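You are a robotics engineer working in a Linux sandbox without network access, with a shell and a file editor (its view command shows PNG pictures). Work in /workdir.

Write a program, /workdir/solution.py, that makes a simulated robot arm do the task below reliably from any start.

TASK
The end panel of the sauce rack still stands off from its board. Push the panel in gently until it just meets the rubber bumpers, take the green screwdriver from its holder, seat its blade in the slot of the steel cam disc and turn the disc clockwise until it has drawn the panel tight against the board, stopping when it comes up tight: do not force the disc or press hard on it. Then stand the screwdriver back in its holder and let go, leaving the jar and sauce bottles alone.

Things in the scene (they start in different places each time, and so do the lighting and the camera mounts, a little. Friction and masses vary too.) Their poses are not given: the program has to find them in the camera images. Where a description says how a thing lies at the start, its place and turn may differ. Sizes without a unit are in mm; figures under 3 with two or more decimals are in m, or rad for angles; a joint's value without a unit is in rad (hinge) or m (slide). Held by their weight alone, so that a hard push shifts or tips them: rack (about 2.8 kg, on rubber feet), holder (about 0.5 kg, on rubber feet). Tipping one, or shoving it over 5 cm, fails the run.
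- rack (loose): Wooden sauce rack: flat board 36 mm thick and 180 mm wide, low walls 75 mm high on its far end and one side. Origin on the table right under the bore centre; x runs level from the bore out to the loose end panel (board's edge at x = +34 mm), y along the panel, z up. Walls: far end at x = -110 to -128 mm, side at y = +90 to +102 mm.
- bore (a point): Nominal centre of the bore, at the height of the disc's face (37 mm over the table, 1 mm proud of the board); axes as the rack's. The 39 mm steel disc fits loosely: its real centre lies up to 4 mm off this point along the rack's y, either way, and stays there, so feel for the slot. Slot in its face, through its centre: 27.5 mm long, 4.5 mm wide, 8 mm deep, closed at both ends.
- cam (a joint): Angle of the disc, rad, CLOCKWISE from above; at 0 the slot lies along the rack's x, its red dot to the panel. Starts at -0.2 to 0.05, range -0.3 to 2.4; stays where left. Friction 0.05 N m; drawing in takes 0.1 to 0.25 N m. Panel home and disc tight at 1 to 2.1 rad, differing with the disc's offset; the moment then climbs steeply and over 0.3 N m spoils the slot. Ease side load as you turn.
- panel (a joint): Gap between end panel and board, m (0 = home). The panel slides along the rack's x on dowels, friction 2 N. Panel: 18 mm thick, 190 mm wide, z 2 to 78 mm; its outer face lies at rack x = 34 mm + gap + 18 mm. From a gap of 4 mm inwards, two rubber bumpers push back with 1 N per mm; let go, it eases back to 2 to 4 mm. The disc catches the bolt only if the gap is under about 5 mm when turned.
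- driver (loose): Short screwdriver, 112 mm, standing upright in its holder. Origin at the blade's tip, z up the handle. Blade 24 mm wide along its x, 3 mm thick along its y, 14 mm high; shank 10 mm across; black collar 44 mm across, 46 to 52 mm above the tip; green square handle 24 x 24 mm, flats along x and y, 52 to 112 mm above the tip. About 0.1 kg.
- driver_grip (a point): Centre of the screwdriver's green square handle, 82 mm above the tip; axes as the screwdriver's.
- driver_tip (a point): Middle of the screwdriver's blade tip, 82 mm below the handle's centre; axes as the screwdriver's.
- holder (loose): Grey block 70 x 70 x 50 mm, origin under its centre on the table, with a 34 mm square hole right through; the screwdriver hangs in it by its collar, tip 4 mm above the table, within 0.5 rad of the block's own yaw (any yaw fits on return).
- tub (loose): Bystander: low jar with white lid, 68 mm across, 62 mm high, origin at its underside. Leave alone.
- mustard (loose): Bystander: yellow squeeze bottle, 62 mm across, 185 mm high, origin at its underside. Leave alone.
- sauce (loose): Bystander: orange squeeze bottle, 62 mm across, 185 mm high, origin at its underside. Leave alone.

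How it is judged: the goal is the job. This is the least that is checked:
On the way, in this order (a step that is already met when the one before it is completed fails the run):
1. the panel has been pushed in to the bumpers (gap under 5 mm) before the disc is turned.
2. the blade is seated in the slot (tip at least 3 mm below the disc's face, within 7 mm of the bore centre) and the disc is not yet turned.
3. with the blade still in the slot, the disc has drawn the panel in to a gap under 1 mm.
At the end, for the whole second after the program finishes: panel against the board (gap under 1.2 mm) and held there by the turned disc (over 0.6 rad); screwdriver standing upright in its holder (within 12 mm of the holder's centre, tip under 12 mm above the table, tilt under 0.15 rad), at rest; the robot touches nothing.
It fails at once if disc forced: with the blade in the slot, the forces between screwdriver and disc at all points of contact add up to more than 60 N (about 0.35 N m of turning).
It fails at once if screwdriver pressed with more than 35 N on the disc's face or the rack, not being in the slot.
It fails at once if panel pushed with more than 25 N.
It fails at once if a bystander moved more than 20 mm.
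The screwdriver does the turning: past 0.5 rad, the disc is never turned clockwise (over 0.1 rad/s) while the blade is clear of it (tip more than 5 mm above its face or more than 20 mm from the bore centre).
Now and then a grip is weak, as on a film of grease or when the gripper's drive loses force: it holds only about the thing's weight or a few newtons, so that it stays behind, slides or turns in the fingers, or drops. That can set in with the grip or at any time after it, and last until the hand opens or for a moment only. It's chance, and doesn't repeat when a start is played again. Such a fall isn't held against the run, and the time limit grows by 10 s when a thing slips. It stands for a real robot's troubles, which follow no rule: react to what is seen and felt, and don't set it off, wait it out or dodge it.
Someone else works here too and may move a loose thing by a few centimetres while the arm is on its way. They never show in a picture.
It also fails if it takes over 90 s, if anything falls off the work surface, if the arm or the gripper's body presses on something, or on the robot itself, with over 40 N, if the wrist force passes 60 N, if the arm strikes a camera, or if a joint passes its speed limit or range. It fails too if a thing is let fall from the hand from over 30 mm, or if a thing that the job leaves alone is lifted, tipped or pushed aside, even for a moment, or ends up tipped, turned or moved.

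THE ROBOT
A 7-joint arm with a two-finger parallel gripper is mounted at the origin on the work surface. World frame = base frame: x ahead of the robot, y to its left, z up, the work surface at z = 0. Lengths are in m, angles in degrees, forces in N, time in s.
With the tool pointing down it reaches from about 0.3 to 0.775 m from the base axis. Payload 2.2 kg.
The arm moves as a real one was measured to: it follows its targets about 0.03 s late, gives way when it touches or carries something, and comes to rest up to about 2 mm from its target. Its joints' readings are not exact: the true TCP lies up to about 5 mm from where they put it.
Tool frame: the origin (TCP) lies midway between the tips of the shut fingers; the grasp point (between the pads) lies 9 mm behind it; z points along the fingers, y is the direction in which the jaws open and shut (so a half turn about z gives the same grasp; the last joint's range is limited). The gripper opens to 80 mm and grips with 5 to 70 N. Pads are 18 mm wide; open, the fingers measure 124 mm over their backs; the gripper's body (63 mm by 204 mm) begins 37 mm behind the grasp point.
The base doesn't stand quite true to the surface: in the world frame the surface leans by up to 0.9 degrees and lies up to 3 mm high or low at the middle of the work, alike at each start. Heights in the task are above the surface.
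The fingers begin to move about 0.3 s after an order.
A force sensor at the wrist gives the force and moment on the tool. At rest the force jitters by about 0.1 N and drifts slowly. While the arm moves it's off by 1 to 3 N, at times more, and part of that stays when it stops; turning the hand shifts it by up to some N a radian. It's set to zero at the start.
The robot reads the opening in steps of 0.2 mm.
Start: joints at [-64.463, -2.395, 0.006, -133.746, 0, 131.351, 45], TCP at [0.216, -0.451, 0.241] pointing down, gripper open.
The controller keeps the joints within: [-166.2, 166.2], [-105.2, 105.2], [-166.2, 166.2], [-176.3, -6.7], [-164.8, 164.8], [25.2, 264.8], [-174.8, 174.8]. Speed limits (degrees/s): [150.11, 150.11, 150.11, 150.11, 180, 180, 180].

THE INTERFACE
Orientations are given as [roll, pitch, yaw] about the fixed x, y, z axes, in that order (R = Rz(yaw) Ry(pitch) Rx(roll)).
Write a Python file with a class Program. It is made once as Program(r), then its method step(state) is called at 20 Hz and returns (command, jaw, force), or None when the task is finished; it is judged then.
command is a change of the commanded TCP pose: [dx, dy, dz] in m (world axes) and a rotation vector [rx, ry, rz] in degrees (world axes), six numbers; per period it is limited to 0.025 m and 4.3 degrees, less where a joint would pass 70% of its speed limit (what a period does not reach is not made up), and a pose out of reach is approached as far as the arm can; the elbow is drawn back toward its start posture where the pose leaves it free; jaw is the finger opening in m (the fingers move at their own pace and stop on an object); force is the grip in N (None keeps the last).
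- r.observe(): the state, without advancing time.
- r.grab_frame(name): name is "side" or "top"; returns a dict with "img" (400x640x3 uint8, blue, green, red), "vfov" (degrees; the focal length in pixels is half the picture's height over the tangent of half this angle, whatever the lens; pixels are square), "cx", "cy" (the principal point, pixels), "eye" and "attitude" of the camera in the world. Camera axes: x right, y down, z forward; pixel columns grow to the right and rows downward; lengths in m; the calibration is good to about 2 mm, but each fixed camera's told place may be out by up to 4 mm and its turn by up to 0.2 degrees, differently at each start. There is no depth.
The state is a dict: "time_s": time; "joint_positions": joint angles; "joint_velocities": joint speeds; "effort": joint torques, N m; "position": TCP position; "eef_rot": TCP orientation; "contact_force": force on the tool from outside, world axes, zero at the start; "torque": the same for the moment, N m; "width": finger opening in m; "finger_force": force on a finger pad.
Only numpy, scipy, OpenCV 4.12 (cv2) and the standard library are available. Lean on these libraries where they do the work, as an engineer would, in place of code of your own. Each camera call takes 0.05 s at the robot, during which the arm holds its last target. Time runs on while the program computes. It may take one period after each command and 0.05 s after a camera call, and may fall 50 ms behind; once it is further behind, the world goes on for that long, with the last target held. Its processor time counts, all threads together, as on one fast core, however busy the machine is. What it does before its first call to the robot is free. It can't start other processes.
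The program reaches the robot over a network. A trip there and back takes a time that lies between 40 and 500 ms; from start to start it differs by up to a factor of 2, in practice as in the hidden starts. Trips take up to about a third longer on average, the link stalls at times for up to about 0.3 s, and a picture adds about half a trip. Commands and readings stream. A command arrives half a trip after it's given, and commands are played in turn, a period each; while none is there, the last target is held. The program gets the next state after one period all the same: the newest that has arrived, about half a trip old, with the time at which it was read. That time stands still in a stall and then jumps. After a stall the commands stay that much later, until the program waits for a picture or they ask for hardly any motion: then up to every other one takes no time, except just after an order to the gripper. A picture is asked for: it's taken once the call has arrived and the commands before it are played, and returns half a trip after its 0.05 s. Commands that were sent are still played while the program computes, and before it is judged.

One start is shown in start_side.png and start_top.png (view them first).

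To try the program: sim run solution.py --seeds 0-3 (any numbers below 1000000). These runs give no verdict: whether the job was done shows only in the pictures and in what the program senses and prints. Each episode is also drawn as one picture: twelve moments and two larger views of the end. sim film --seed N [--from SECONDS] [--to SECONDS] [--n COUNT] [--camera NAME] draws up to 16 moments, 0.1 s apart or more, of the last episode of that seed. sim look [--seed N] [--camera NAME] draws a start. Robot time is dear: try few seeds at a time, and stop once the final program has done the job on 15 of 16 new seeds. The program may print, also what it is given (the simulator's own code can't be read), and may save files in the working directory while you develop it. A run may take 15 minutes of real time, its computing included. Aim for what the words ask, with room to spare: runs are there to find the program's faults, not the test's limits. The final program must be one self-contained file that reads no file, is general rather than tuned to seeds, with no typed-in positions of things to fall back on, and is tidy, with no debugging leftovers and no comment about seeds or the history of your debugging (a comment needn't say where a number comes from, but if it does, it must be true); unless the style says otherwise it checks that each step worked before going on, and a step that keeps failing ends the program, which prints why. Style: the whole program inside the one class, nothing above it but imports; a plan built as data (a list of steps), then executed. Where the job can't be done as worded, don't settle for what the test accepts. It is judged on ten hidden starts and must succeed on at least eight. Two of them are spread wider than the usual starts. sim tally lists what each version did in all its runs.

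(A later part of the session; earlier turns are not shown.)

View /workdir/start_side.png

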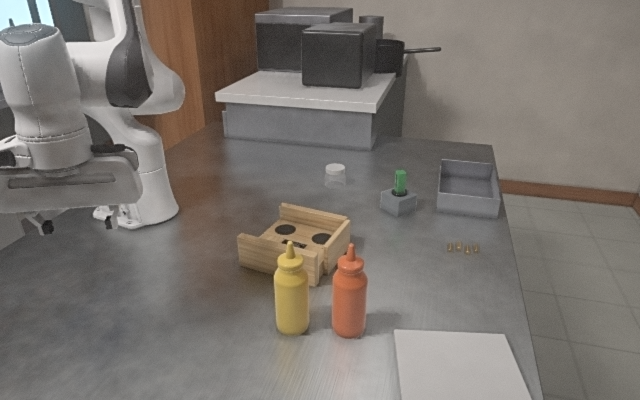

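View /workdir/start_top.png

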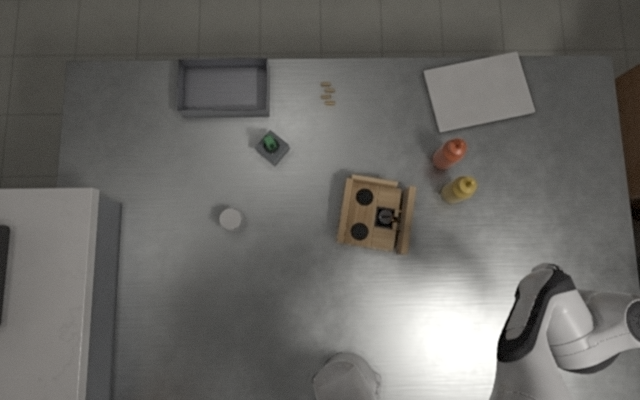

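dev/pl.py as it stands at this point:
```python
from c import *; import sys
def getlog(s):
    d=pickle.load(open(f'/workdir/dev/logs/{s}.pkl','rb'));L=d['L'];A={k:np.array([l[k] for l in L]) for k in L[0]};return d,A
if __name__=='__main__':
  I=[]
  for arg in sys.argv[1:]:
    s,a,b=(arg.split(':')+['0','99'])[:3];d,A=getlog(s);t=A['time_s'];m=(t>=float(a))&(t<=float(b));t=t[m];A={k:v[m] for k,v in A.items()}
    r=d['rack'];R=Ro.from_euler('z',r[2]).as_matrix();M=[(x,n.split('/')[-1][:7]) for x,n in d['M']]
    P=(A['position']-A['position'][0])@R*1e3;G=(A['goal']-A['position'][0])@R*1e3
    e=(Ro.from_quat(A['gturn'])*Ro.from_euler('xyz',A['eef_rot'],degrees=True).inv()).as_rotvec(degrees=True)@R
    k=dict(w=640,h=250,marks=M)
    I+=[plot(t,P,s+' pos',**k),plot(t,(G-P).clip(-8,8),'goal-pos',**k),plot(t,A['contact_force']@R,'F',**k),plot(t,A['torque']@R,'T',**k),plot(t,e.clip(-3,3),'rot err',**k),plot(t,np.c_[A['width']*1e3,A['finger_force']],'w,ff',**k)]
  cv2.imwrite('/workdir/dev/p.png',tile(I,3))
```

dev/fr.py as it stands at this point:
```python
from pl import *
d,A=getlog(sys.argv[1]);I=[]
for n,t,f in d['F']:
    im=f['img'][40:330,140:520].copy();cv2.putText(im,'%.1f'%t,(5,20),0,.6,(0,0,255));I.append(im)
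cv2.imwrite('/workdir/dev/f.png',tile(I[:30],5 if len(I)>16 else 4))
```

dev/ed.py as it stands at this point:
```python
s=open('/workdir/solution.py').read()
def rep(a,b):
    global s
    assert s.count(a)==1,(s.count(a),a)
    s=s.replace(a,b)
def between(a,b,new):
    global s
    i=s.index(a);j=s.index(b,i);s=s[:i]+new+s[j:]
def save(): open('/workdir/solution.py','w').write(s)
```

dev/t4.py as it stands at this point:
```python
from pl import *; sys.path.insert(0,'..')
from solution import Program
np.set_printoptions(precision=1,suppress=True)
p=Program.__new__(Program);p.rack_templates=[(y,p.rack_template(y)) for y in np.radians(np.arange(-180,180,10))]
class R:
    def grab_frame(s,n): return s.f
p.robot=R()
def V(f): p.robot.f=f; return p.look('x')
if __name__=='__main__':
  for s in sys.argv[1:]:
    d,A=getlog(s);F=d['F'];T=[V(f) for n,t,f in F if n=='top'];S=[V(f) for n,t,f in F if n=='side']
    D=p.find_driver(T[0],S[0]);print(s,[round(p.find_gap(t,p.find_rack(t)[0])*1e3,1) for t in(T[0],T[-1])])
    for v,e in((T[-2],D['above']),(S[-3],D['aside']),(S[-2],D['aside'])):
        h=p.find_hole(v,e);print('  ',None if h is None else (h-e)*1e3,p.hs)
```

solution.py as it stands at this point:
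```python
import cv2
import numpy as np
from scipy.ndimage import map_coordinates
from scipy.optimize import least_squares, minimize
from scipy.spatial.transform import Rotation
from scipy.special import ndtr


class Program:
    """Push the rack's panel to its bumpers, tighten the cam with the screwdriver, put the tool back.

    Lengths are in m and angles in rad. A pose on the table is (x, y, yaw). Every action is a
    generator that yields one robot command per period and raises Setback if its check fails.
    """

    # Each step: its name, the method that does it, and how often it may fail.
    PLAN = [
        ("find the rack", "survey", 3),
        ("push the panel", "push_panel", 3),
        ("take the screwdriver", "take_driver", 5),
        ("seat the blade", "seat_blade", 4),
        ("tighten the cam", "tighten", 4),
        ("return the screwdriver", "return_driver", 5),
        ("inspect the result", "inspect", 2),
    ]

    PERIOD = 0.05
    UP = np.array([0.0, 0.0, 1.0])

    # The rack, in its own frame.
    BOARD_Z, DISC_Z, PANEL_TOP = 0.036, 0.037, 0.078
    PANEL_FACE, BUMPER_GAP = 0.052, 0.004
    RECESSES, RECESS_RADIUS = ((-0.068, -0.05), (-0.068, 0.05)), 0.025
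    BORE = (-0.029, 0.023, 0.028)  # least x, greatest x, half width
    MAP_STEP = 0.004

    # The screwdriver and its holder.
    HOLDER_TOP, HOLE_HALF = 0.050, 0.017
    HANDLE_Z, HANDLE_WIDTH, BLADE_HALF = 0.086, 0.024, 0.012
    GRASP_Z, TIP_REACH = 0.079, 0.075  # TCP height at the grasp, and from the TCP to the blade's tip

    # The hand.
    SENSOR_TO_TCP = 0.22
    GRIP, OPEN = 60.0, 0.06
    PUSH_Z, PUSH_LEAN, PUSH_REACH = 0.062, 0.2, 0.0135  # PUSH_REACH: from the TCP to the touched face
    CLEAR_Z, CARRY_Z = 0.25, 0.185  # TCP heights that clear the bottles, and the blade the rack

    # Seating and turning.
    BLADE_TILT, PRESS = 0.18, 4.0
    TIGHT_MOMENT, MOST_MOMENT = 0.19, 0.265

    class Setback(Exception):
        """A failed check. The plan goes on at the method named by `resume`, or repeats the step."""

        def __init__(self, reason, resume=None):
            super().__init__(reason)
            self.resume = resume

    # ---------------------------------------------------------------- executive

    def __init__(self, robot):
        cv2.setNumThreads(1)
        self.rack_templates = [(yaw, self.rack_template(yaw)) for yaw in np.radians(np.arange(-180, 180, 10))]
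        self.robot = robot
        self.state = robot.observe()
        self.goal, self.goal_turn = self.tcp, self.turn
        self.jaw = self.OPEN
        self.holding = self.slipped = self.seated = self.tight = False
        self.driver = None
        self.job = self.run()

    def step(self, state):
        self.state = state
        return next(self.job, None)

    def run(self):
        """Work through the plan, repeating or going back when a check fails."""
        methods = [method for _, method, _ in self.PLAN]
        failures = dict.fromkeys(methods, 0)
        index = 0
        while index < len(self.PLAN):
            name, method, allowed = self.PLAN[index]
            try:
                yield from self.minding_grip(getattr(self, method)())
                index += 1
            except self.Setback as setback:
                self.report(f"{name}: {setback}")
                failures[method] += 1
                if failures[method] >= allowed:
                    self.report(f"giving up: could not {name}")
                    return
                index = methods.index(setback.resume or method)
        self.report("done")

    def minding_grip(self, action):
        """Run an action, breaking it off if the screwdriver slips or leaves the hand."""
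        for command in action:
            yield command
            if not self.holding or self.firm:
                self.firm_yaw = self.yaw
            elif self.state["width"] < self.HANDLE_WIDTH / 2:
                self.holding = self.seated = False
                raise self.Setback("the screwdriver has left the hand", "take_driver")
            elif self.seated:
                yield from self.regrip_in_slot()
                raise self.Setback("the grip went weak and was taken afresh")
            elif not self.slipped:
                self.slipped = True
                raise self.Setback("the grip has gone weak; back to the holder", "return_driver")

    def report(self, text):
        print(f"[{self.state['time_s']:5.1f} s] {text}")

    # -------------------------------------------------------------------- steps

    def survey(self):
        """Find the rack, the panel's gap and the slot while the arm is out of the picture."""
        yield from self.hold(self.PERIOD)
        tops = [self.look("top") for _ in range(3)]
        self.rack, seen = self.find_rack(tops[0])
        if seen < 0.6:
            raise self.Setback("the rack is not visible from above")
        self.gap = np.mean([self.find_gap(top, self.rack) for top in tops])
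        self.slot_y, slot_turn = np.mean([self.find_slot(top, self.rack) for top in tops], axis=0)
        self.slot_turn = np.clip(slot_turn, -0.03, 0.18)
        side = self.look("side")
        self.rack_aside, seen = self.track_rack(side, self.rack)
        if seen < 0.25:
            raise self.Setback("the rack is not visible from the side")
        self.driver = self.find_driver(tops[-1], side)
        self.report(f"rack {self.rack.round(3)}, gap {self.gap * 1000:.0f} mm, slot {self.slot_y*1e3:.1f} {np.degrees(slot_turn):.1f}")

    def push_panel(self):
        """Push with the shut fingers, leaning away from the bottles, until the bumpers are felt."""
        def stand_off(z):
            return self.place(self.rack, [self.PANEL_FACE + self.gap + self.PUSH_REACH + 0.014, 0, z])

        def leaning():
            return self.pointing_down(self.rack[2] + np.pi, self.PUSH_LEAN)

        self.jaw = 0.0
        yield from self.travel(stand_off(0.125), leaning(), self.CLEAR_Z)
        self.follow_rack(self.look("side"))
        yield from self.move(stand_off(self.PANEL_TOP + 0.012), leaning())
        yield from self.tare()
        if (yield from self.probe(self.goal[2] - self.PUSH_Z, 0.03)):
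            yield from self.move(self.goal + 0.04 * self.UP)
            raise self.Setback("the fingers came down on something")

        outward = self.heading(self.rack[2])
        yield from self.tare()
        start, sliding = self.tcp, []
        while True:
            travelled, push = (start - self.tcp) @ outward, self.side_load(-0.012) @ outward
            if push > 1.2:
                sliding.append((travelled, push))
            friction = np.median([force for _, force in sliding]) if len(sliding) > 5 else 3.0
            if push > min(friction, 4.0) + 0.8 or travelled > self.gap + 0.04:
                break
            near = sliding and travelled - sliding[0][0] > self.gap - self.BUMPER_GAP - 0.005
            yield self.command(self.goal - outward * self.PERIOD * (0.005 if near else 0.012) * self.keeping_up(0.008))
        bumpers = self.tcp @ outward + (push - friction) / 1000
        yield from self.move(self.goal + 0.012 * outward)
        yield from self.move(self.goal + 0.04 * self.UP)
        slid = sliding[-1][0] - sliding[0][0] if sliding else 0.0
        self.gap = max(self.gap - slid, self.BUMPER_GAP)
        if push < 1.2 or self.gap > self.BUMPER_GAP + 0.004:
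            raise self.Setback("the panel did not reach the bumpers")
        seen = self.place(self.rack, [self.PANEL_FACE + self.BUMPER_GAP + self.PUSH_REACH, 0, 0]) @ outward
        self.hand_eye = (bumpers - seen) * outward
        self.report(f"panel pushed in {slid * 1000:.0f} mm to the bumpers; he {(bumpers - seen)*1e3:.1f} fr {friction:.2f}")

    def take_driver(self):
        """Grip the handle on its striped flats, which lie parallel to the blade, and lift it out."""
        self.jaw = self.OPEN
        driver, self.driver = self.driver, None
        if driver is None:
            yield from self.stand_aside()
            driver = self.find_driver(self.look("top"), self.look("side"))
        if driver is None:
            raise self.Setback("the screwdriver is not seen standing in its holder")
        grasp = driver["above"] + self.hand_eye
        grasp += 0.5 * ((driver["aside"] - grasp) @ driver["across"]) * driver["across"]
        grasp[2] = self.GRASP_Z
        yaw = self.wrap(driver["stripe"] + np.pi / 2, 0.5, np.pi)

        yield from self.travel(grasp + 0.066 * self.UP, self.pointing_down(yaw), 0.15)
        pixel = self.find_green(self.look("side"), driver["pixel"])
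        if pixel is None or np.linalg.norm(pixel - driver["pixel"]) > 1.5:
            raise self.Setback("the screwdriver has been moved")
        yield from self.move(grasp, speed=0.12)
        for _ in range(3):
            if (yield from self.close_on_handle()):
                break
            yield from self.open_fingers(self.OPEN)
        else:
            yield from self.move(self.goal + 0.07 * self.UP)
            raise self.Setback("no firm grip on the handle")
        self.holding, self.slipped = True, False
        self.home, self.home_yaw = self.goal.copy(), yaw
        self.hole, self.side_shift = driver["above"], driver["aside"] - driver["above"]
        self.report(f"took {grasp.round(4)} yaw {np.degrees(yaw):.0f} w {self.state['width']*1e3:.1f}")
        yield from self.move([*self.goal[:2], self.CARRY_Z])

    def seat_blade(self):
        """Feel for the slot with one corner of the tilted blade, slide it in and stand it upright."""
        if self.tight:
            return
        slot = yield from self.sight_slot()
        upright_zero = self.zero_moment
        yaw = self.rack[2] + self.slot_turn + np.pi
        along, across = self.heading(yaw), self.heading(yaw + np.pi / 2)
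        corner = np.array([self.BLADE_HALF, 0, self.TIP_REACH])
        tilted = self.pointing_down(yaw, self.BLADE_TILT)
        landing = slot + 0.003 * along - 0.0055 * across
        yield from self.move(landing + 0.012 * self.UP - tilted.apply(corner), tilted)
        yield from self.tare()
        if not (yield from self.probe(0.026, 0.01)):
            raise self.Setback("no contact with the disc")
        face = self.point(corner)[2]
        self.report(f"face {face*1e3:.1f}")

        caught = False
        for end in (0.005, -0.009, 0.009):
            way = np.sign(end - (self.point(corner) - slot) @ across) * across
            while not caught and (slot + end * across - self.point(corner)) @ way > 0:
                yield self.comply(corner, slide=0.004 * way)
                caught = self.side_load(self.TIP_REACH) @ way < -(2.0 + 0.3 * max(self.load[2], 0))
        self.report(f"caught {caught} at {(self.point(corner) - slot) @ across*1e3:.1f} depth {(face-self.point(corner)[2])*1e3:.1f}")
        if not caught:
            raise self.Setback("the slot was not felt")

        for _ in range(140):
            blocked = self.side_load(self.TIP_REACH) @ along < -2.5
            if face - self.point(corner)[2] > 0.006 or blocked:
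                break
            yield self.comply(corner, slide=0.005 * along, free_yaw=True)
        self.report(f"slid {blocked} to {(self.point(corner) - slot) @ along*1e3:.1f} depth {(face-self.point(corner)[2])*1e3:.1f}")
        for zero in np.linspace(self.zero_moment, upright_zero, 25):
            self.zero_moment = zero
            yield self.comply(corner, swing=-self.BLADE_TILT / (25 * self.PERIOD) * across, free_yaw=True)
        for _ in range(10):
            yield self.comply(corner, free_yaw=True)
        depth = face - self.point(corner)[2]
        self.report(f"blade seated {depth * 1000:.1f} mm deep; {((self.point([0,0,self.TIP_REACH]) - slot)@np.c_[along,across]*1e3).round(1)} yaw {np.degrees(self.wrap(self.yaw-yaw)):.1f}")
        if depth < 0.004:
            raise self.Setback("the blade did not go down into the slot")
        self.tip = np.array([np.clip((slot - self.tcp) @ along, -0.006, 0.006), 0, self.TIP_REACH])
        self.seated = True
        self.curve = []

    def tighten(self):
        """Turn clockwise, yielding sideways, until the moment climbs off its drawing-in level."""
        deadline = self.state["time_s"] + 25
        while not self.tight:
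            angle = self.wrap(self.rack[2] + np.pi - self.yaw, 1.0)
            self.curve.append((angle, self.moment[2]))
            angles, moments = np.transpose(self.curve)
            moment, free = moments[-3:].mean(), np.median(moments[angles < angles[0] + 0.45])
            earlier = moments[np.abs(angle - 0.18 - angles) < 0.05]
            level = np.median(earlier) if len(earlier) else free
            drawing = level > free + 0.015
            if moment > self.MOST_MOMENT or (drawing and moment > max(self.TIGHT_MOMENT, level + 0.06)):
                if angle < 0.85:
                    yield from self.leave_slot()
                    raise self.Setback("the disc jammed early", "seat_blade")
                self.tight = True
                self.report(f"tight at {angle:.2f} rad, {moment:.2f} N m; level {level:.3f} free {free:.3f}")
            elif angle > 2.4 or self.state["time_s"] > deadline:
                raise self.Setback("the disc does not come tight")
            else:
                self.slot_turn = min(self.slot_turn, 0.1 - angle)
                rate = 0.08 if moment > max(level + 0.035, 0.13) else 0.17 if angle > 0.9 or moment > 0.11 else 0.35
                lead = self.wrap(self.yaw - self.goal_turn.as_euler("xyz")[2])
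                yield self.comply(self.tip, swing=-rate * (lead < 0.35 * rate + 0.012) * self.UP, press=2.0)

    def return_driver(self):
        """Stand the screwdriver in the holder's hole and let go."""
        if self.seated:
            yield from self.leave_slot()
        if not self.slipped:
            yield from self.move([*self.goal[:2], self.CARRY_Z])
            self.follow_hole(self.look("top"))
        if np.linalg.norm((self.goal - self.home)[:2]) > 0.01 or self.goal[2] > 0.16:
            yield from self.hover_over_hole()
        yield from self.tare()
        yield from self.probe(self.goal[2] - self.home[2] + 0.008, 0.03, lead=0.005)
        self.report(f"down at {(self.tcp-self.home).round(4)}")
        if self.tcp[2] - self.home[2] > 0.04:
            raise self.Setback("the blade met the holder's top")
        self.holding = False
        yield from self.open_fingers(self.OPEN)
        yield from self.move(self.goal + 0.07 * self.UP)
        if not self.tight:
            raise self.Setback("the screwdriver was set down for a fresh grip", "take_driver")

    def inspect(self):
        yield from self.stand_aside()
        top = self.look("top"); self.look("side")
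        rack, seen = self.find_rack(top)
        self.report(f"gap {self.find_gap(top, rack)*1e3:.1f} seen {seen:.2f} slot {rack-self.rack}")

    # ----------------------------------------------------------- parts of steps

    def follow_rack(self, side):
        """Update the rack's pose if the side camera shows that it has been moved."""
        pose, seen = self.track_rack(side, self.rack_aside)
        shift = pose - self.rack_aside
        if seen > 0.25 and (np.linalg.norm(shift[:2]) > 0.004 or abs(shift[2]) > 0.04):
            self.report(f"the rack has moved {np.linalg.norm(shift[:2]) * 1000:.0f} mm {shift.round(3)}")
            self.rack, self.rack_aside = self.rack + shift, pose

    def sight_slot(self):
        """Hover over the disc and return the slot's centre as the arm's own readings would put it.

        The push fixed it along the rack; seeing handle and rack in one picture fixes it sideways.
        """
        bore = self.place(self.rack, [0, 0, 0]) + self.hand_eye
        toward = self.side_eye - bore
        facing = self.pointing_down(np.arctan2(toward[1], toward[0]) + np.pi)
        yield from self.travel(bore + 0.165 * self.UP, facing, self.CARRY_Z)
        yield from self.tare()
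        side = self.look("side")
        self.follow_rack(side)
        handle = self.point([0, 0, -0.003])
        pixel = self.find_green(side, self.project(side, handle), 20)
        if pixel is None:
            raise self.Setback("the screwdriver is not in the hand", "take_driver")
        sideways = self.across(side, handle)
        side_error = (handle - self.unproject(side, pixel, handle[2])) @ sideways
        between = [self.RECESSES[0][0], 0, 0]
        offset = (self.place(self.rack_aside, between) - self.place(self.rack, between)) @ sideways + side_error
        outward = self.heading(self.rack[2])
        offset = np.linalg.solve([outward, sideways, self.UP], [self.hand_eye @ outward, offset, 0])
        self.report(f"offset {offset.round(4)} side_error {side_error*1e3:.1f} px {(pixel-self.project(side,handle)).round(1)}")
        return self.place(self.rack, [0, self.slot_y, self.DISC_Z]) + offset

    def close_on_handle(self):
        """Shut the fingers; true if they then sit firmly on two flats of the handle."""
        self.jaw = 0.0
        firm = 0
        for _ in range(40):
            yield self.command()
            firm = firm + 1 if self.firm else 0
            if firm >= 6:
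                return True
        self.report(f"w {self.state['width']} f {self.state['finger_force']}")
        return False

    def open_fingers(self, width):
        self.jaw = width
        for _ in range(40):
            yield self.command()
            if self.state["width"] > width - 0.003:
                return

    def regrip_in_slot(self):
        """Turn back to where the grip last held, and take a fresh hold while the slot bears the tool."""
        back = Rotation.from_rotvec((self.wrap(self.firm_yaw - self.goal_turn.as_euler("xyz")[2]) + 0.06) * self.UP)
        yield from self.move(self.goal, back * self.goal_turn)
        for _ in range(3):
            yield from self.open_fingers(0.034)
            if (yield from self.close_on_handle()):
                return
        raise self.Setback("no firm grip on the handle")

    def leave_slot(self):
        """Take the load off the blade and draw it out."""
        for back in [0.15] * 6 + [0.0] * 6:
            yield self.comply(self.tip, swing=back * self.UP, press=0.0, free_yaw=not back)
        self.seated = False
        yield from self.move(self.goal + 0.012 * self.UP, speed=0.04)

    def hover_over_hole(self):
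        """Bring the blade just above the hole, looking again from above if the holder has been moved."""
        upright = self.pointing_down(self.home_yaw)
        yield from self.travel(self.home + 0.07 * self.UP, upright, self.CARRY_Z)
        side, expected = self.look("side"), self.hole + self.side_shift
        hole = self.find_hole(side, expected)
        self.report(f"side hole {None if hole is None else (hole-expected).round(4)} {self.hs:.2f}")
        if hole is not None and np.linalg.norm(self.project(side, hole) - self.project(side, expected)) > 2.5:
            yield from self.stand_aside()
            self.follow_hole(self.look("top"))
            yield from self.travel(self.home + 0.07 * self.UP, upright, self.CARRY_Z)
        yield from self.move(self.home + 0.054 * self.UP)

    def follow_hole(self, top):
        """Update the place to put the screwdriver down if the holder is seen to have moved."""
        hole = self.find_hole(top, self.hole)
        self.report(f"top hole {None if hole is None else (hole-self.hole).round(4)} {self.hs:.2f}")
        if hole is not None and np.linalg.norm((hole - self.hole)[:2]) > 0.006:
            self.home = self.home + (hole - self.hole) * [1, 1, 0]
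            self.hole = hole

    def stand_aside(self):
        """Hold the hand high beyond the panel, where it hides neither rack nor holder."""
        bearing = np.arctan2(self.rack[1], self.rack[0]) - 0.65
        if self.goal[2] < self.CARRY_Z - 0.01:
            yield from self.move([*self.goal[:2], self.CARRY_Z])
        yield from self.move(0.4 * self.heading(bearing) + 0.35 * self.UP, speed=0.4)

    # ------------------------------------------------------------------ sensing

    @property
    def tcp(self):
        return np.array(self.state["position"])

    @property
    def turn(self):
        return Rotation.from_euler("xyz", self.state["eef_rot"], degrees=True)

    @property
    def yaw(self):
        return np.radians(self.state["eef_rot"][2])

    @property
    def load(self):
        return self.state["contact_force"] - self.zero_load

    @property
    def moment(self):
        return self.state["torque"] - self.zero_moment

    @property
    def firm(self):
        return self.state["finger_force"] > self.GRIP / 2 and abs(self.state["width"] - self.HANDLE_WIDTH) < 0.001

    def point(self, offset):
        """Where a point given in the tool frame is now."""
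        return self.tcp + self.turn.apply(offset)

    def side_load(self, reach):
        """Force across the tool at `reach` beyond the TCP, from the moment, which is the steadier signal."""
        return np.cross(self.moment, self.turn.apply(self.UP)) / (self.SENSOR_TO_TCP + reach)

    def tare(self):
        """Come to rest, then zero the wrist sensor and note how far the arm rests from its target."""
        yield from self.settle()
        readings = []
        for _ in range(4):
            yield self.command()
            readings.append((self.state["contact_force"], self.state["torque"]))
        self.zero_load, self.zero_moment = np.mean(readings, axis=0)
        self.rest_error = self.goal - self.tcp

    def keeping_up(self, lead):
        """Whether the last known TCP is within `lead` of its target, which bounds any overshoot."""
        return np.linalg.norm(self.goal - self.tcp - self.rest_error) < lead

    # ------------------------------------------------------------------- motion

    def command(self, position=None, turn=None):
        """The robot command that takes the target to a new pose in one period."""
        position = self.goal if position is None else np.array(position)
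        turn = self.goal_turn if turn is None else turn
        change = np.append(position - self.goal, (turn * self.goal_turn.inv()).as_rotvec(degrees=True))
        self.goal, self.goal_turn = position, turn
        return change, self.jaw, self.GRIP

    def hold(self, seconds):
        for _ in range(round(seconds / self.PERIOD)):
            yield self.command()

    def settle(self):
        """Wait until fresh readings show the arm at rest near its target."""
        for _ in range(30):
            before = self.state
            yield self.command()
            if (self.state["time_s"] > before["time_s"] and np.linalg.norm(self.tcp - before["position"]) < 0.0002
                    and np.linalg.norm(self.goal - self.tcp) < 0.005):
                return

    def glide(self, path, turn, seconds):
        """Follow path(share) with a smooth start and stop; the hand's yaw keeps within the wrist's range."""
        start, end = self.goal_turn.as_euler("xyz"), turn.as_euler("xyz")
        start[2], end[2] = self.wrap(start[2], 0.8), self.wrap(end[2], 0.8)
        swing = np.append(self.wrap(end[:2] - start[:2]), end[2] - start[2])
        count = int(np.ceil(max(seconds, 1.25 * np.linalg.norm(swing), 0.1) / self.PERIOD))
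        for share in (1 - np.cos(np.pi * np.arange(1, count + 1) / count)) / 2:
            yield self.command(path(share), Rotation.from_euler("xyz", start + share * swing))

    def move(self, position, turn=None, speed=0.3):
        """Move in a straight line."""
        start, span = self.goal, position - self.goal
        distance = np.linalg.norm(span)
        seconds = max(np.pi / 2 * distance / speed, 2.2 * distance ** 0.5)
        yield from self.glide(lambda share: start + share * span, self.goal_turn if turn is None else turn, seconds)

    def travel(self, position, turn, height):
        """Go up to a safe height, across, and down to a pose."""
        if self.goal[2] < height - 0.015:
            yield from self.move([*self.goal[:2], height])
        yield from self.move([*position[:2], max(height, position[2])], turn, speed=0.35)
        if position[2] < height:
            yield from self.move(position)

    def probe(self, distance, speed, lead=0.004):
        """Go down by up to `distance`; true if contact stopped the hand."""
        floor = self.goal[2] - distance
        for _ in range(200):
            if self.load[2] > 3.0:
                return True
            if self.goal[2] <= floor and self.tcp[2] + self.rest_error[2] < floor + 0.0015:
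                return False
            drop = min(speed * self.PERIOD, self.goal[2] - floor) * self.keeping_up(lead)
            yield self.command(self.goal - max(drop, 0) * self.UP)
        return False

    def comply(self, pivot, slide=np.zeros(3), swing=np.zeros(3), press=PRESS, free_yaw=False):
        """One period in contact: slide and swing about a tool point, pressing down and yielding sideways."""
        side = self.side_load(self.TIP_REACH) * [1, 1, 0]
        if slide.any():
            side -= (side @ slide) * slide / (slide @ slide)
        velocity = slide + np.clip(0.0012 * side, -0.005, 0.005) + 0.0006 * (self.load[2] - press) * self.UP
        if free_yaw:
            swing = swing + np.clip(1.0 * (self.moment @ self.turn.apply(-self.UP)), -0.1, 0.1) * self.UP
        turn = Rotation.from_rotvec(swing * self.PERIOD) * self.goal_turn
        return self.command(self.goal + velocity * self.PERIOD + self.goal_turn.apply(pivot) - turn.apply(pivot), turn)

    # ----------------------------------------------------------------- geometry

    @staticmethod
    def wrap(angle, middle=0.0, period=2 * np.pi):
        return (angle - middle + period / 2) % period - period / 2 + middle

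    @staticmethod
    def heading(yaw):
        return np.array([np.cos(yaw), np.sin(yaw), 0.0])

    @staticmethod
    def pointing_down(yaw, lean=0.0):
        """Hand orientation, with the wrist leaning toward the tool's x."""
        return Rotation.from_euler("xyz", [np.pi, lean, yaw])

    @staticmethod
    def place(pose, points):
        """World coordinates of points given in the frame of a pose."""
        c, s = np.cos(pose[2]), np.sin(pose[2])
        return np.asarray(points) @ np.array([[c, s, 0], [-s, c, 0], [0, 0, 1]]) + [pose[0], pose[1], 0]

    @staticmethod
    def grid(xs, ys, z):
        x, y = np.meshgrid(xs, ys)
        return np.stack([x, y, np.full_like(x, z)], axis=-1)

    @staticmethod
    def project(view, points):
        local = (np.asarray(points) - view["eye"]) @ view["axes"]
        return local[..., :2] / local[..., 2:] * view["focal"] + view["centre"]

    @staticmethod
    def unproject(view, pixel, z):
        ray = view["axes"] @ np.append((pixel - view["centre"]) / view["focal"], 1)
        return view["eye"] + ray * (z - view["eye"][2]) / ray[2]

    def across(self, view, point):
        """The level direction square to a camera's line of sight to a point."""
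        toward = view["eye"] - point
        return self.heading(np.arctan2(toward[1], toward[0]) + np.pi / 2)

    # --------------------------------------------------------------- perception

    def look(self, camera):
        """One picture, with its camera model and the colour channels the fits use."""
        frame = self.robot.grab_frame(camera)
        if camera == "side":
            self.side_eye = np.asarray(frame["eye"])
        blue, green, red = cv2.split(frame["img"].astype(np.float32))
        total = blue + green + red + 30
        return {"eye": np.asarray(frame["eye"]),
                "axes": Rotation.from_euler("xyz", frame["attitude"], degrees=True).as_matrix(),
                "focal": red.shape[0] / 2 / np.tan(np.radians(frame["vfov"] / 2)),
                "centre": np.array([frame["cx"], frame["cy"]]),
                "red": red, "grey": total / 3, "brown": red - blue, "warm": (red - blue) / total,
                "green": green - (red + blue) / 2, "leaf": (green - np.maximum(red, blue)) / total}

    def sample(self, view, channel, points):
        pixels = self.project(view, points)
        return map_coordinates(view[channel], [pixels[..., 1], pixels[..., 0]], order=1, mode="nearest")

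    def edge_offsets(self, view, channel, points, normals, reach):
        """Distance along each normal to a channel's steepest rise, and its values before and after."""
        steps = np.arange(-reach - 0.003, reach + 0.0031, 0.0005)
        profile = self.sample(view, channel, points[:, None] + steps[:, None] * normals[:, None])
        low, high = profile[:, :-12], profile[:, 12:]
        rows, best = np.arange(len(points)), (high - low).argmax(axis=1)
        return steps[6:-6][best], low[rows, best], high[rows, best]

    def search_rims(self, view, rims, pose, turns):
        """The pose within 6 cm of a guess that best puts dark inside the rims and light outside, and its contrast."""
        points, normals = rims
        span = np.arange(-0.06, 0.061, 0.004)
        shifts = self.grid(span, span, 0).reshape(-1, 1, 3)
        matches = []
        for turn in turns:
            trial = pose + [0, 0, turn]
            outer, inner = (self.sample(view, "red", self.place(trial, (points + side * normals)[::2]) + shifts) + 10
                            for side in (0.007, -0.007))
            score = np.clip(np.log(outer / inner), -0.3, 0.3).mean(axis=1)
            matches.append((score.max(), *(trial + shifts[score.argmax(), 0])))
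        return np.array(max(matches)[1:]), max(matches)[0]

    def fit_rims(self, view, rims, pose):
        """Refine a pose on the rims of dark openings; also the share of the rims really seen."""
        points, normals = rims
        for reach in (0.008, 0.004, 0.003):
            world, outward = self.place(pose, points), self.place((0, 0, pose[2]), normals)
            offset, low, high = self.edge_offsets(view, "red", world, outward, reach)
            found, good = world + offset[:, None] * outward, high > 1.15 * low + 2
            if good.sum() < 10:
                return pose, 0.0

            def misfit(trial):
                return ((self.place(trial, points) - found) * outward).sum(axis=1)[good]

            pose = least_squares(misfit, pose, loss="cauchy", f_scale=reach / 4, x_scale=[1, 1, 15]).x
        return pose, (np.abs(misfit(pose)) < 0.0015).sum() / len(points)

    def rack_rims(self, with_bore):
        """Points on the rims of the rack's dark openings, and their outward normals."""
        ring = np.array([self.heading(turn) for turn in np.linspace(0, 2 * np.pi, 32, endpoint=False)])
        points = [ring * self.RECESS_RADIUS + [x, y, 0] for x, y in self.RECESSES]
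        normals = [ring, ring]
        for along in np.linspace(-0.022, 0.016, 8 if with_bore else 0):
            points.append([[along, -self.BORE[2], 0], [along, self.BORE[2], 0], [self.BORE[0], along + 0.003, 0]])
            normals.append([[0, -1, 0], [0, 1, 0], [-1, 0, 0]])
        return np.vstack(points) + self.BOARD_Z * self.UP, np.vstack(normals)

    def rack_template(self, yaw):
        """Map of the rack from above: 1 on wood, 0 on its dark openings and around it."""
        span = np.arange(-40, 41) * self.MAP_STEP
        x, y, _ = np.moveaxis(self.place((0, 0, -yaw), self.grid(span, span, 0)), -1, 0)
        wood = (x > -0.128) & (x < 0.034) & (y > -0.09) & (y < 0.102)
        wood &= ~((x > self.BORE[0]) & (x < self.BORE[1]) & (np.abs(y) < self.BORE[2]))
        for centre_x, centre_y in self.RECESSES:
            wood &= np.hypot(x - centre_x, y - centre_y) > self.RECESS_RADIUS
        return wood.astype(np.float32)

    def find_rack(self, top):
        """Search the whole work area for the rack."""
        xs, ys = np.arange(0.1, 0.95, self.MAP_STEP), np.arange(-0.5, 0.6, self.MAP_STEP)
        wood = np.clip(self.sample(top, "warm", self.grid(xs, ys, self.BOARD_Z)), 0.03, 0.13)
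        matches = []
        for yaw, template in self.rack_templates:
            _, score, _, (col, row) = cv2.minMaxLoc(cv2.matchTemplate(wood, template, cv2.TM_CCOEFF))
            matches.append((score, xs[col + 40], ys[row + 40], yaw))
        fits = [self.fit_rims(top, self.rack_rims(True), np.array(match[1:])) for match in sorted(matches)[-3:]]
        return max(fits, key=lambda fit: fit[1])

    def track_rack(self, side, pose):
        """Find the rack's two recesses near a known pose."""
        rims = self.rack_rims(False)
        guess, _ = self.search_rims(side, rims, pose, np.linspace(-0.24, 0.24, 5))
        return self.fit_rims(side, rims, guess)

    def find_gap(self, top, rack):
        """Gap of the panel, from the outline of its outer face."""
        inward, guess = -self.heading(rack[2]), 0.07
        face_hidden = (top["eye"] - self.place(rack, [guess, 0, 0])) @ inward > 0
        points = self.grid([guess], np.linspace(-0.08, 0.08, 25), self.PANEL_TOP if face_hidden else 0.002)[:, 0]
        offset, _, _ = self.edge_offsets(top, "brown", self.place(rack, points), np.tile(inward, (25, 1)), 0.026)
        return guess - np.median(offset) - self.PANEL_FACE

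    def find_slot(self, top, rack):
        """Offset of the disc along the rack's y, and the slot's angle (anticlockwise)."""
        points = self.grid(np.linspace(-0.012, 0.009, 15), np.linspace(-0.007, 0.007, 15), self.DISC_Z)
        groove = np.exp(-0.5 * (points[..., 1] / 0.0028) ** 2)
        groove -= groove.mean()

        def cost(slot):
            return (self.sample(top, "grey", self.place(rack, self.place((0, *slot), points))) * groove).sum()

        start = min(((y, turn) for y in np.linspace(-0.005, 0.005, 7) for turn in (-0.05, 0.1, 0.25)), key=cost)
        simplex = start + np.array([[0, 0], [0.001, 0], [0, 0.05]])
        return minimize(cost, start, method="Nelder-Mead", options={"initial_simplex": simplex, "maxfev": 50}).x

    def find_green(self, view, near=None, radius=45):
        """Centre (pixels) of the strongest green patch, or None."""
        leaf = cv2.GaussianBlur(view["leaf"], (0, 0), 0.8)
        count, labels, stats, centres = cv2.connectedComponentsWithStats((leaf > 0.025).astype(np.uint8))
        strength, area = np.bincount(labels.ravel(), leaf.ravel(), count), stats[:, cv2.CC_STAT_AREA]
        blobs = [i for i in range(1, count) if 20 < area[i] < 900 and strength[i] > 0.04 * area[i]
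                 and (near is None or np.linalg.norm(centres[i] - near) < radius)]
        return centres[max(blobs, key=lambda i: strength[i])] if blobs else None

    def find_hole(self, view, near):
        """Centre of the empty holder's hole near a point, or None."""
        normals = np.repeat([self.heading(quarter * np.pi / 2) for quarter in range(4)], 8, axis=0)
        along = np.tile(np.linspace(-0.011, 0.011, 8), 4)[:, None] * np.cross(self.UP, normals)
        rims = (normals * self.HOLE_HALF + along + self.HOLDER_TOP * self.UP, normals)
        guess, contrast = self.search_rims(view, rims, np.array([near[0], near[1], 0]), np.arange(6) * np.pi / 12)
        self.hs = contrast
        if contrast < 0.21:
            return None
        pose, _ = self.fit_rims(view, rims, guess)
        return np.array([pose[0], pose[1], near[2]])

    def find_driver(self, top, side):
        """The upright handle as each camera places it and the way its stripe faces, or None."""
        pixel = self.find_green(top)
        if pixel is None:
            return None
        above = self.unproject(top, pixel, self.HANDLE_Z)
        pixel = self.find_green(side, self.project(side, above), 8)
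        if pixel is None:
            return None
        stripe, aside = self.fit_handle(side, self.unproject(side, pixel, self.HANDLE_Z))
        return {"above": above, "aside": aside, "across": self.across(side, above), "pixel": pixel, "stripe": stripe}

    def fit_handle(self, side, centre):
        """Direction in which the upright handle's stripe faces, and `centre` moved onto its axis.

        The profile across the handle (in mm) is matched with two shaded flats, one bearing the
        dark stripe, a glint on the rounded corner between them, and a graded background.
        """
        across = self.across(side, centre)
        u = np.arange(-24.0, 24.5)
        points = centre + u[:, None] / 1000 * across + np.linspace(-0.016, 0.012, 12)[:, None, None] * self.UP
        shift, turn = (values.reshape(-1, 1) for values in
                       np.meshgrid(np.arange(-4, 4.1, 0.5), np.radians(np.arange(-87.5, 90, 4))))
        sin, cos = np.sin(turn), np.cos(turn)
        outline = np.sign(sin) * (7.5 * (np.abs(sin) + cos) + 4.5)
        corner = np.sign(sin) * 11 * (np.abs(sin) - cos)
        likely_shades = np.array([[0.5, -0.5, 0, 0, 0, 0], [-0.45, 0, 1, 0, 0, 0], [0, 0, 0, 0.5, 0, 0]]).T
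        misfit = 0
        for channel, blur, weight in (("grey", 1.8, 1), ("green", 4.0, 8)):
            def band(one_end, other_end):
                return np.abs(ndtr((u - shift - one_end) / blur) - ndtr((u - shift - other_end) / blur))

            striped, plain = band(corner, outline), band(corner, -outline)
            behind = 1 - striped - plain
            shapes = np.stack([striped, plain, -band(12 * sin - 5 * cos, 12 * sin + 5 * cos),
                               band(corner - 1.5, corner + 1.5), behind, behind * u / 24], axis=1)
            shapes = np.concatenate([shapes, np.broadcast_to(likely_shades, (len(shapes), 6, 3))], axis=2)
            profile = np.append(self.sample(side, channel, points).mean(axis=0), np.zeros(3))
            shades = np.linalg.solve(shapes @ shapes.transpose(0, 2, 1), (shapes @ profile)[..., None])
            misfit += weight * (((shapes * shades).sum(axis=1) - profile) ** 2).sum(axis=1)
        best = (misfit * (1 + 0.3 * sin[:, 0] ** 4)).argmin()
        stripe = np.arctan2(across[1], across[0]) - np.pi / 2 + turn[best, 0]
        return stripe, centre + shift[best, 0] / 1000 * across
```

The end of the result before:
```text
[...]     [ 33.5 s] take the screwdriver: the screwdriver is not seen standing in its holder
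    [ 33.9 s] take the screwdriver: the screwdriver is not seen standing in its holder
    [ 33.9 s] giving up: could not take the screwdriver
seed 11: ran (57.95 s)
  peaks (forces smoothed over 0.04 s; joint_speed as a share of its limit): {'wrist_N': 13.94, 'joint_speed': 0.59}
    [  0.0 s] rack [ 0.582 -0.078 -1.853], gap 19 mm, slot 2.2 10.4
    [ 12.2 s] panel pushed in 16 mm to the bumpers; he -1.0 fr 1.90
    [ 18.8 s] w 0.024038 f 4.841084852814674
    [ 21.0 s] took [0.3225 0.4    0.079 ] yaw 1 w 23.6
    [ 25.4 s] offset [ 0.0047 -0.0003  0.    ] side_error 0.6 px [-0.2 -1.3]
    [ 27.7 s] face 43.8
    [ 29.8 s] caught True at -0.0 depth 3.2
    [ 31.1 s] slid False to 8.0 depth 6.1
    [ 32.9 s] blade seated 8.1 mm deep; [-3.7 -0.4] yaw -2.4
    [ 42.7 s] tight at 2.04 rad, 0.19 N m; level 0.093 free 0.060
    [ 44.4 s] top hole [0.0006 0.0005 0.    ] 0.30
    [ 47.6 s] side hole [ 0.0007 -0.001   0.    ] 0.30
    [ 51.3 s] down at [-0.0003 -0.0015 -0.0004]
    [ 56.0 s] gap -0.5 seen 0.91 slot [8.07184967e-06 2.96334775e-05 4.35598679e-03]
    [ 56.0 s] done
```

```bash
cd /workdir/dev; python3 pl.py 10:16:24 5:16:42 11:16:22; sim film --seed 10 --from 19.5 --to 23 --n 16 --camera side; python3 fr.py 10
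```

View /workdir/dev/p.png

View /workdir/dev/f.png

```text
picture: /workdir/dev/pics/part_0_10.png
```

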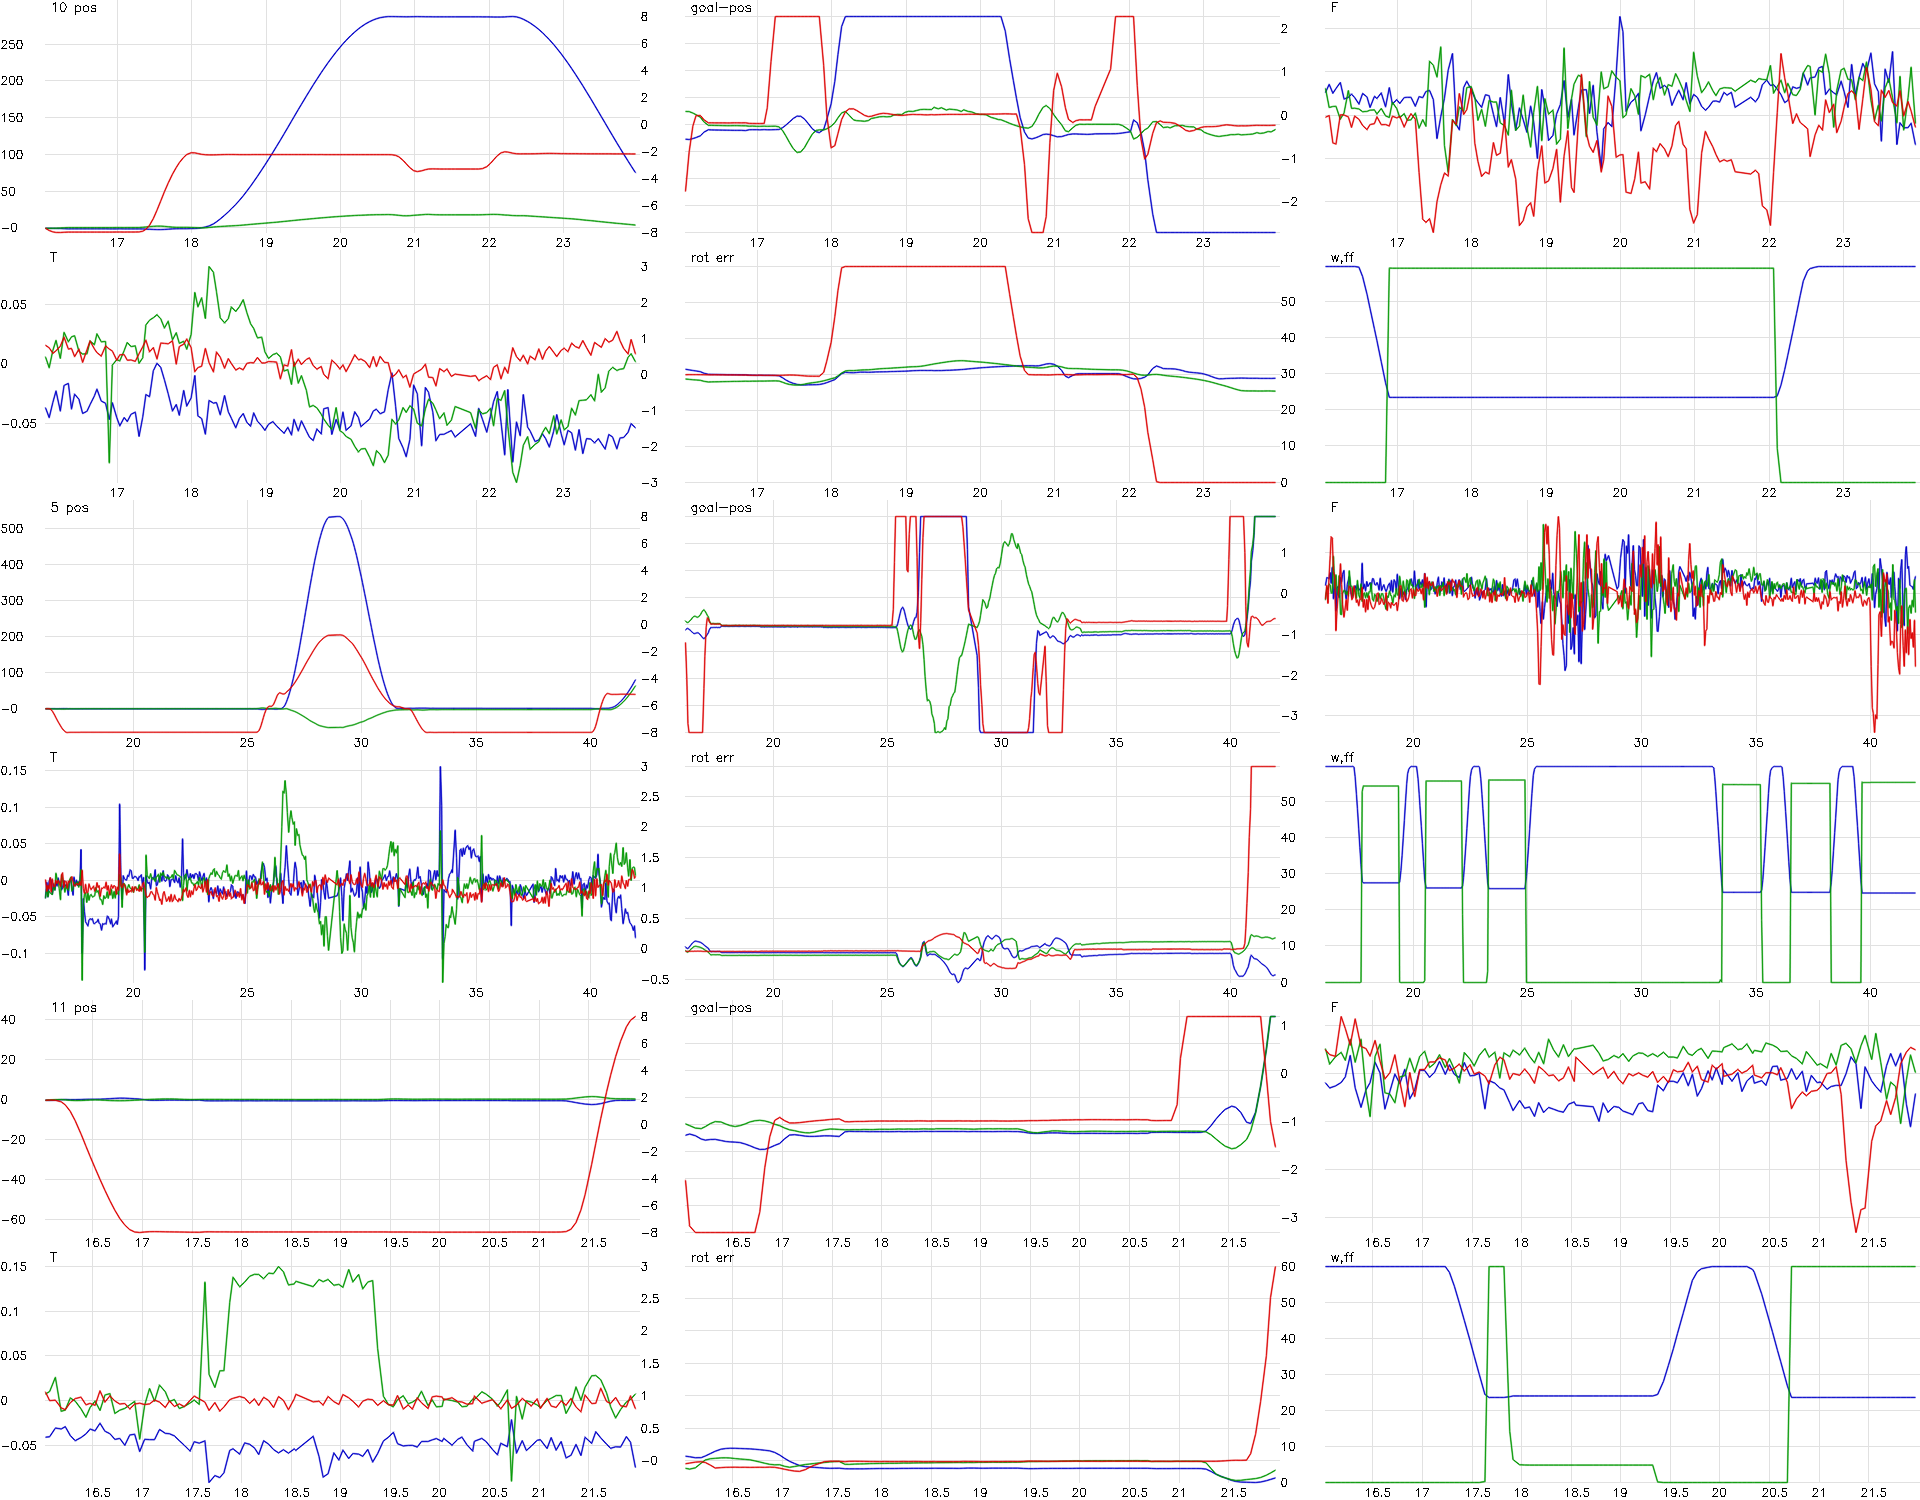

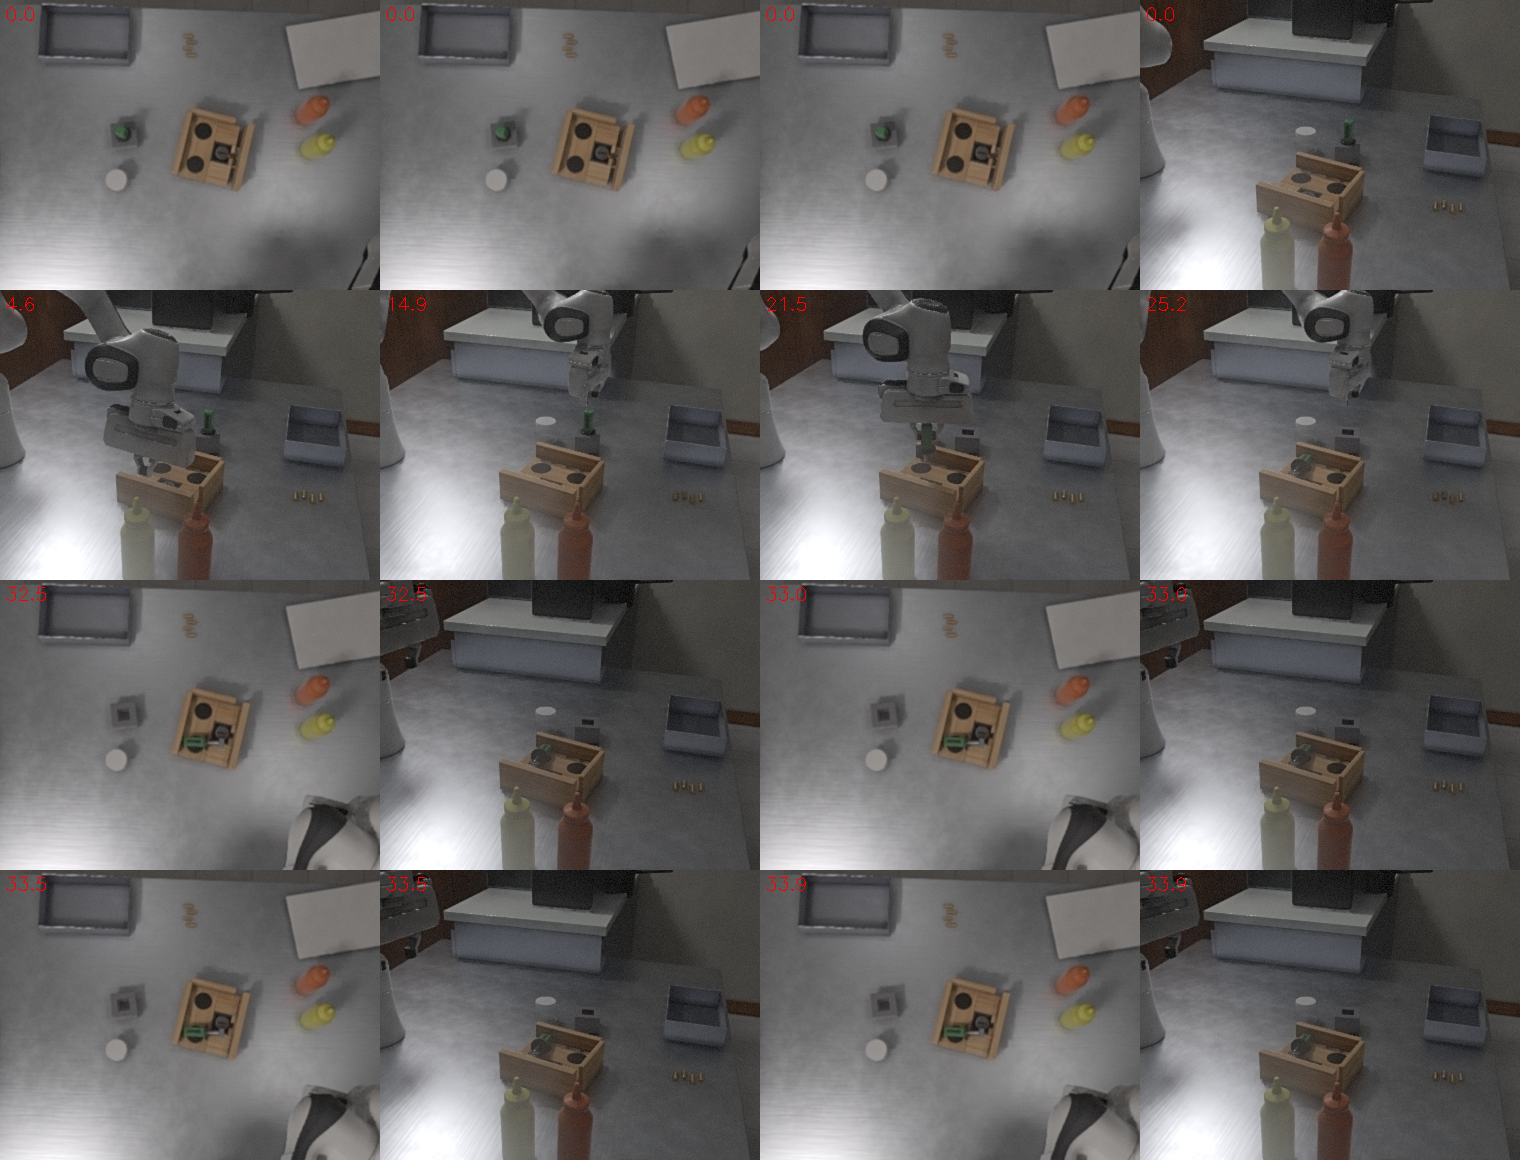

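```bash
cd /workdir; python3 - <<'E'
import sys;sys.path.insert(0,'dev')
from ed import *
between('    def find_green','    def find_hole','''    def find_green(self, view, near=None, radius=45):
        """Centre (pixels) of the greenest patch, within `radius` of a pixel if one is given; or None."""
        leaf = cv2.GaussianBlur(view["leaf"], (0, 0), 1.0)
        leaf -= np.median(leaf[::8, ::8])
        area = None if near is None else cv2.circle(np.zeros(leaf.shape, np.uint8), np.int32(near), radius, 1, -1)
        _, peak, _, (col, row) = cv2.minMaxLoc(cv2.blur(leaf, (5, 5)), area)
        _, labels, stats, centres = cv2.connectedComponentsWithStats((leaf > 0.3 * peak).astype(np.uint8))
        patch = labels[row, col]
        self.gs=(peak,stats[patch, cv2.CC_STAT_AREA])
        return centres[patch] if peak > 0.025 and 30 < stats[patch, cv2.CC_STAT_AREA] < 800 else None

''')
save()
E
cd dev; cat > t6.py <<'E'
from t4 import *
for s in range(12):
    d,A=getlog(s);F=d['F'];T=[(t,V(f)) for n,t,f in F if n=='top'];S=[(t,V(f)) for n,t,f in F if n=='side']
    a=p.find_green(T[0][1]);g=p.gs;b=p.find_green(S[0][1]);g2=p.gs;D=p.find_driver(T[0][1],S[0][1])
    h=p.find_hole(T[-2][1],D['above'])
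    print(s,'%.3f %d  %.3f %d'%(*g,*g2),None if h is None else (h-D['above'])[:2]*1e3,'%.0f'%np.degrees(D['stripe']),end=' | ')
    for t,v in S[1:]:
        k=min(np.searchsorted(A['time_s'],t),len(A['time_s'])-1);P=A['position'][k]
        if abs(P[2]-.165)<.004 and A['width'][k]>.02 and A['width'][k]<.03: q=p.project(v,P+[0,0,.003]);x=p.find_green(v,q,20);print('hand',None if x is None else x-q,'%.3f %d'%p.gs,end=' ')
        if abs(P[2]-.15)<.02 and A['width'][k]>.05: x=p.find_green(v,b);print('hover',None if x is None else x-b,'%.3f %d'%p.gs,end=' ')
    print()
    m=[l for l in open(f'logs/{s}.txt') if 'upsets' in l]
    if m: t=float(m[0].split(' at ')[-1].split()[0]);P=A['position'][np.searchsorted(A['time_s'],t)]-[*d['rack'][:2],0];print('     moved at',P*1e3,np.linalg.norm(P),t,S[1][0])
for i in range(16):
    d=load(i);D=p.find_driver(V(d['top'][0]),V(d['side'][0]));print(i,'%.0f'%np.degrees(D['stripe']),(D['aside']-D['above'])[:2]*1e3,end=';')
E
python3 t6.py
```

```text
0 0.134 227  0.115 243 [1.1 1.3] -40 | hover [-0.2 -0. ] 0.107 242 hand [ 0.1 -1.5] 0.143 270 
1 0.120 173  0.099 257 [-0.9 -1.2] -119 | hover [-0.   0.1] 0.094 249 hand [1. 1.] 0.137 351 
2 0.114 195  0.090 197 [1.2 1.3] -84 | hover [0.1 0.2] 0.080 192 hand [ 1.1 -0.2] 0.139 260 
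     moved at [-43.7 -95.9 167.8] 0.19811758829796208 4.1 4.3583
3 0.118 183  0.145 211 [1.6 0.6] -115 | hover [-0.1  0.6] 0.137 222 hand [0.8 0.5] 0.142 321 
     moved at [ -17.6 -185.5  249.2] 0.31113176459322783 3.3 4.8083
4 0.128 219  0.100 242 [2.3 0.9] -73 | hover [0.1 0.5] 0.078 222 hand [-1.6 -0.3] 0.088 269 
5 0.113 194  0.103 222 [-0.2  2. ] -148 | hover [-0.1 -0.2] 0.104 218 hover [-1.  -0.5] 0.110 210 hand [-0.5  0.9] 0.137 337 
6 0.112 185  0.110 245 [ 0.5 -1.3] -117 | hover [-0.   0.2] 0.112 245 hand [0.5 0.6] 0.125 302 
7 0.116 190  0.100 324 [4.  1.1] -51 | hover [0.4 0. ] 0.092 310 hand [-1.7 -1. ] 0.120 311 
8 0.125 181  0.093 249 [-0.5 -0.5] -116 | hover [-0.1  0.1] 0.099 252 hand [-1.   1.7] 0.124 316 
     moved at [   6.3 -105.4  124.5] 0.16323684260217602 5.0 4.9917
9 0.143 190  0.081 219 [0.4 0.5] -91 | hover [-0.2  0.5] 0.072 233 hand [-1.4 -0.2] 0.095 271 
     moved at [ 34.  -89.6 159.6] 0.18617712282077184 4.9 5.075
10 0.096 157  0.079 236 [-1.  -0.8] -104 | hover [-0.1 -0.1] 0.073 240 hand [-0.3 -2.8] 0.044 278 hover None 0.009 43580 
11 0.131 229  0.072 211 [0.  0.2] -85 | hover [0.  0.2] 0.074 199 hand [-0.3 -1.3] 0.074 286 
0 -40 [ -1.5 -13.1];1 -115 [  8.6 -19.3];2 -84 [ -1.2 -12.6];3 -115 [  5.4 -17.4];4 -73 [1.  0.5];5 -148 [  3.6 -15.5];6 -117 [  8.7 -14.8];7 -51 [ 1.8 -0. ];8 -116 [  4.  -16.8];9 -91 [-9.2 -0.7];10 -104 [-2.5  8.5];11 -89 [ 5.9 -4.6];12 -117 [ -3.  -12.2];13 -122 [-6.2 -6.7];14 -91 [  5.6 -26.2];15 -114 [  5.  -17.7];
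```

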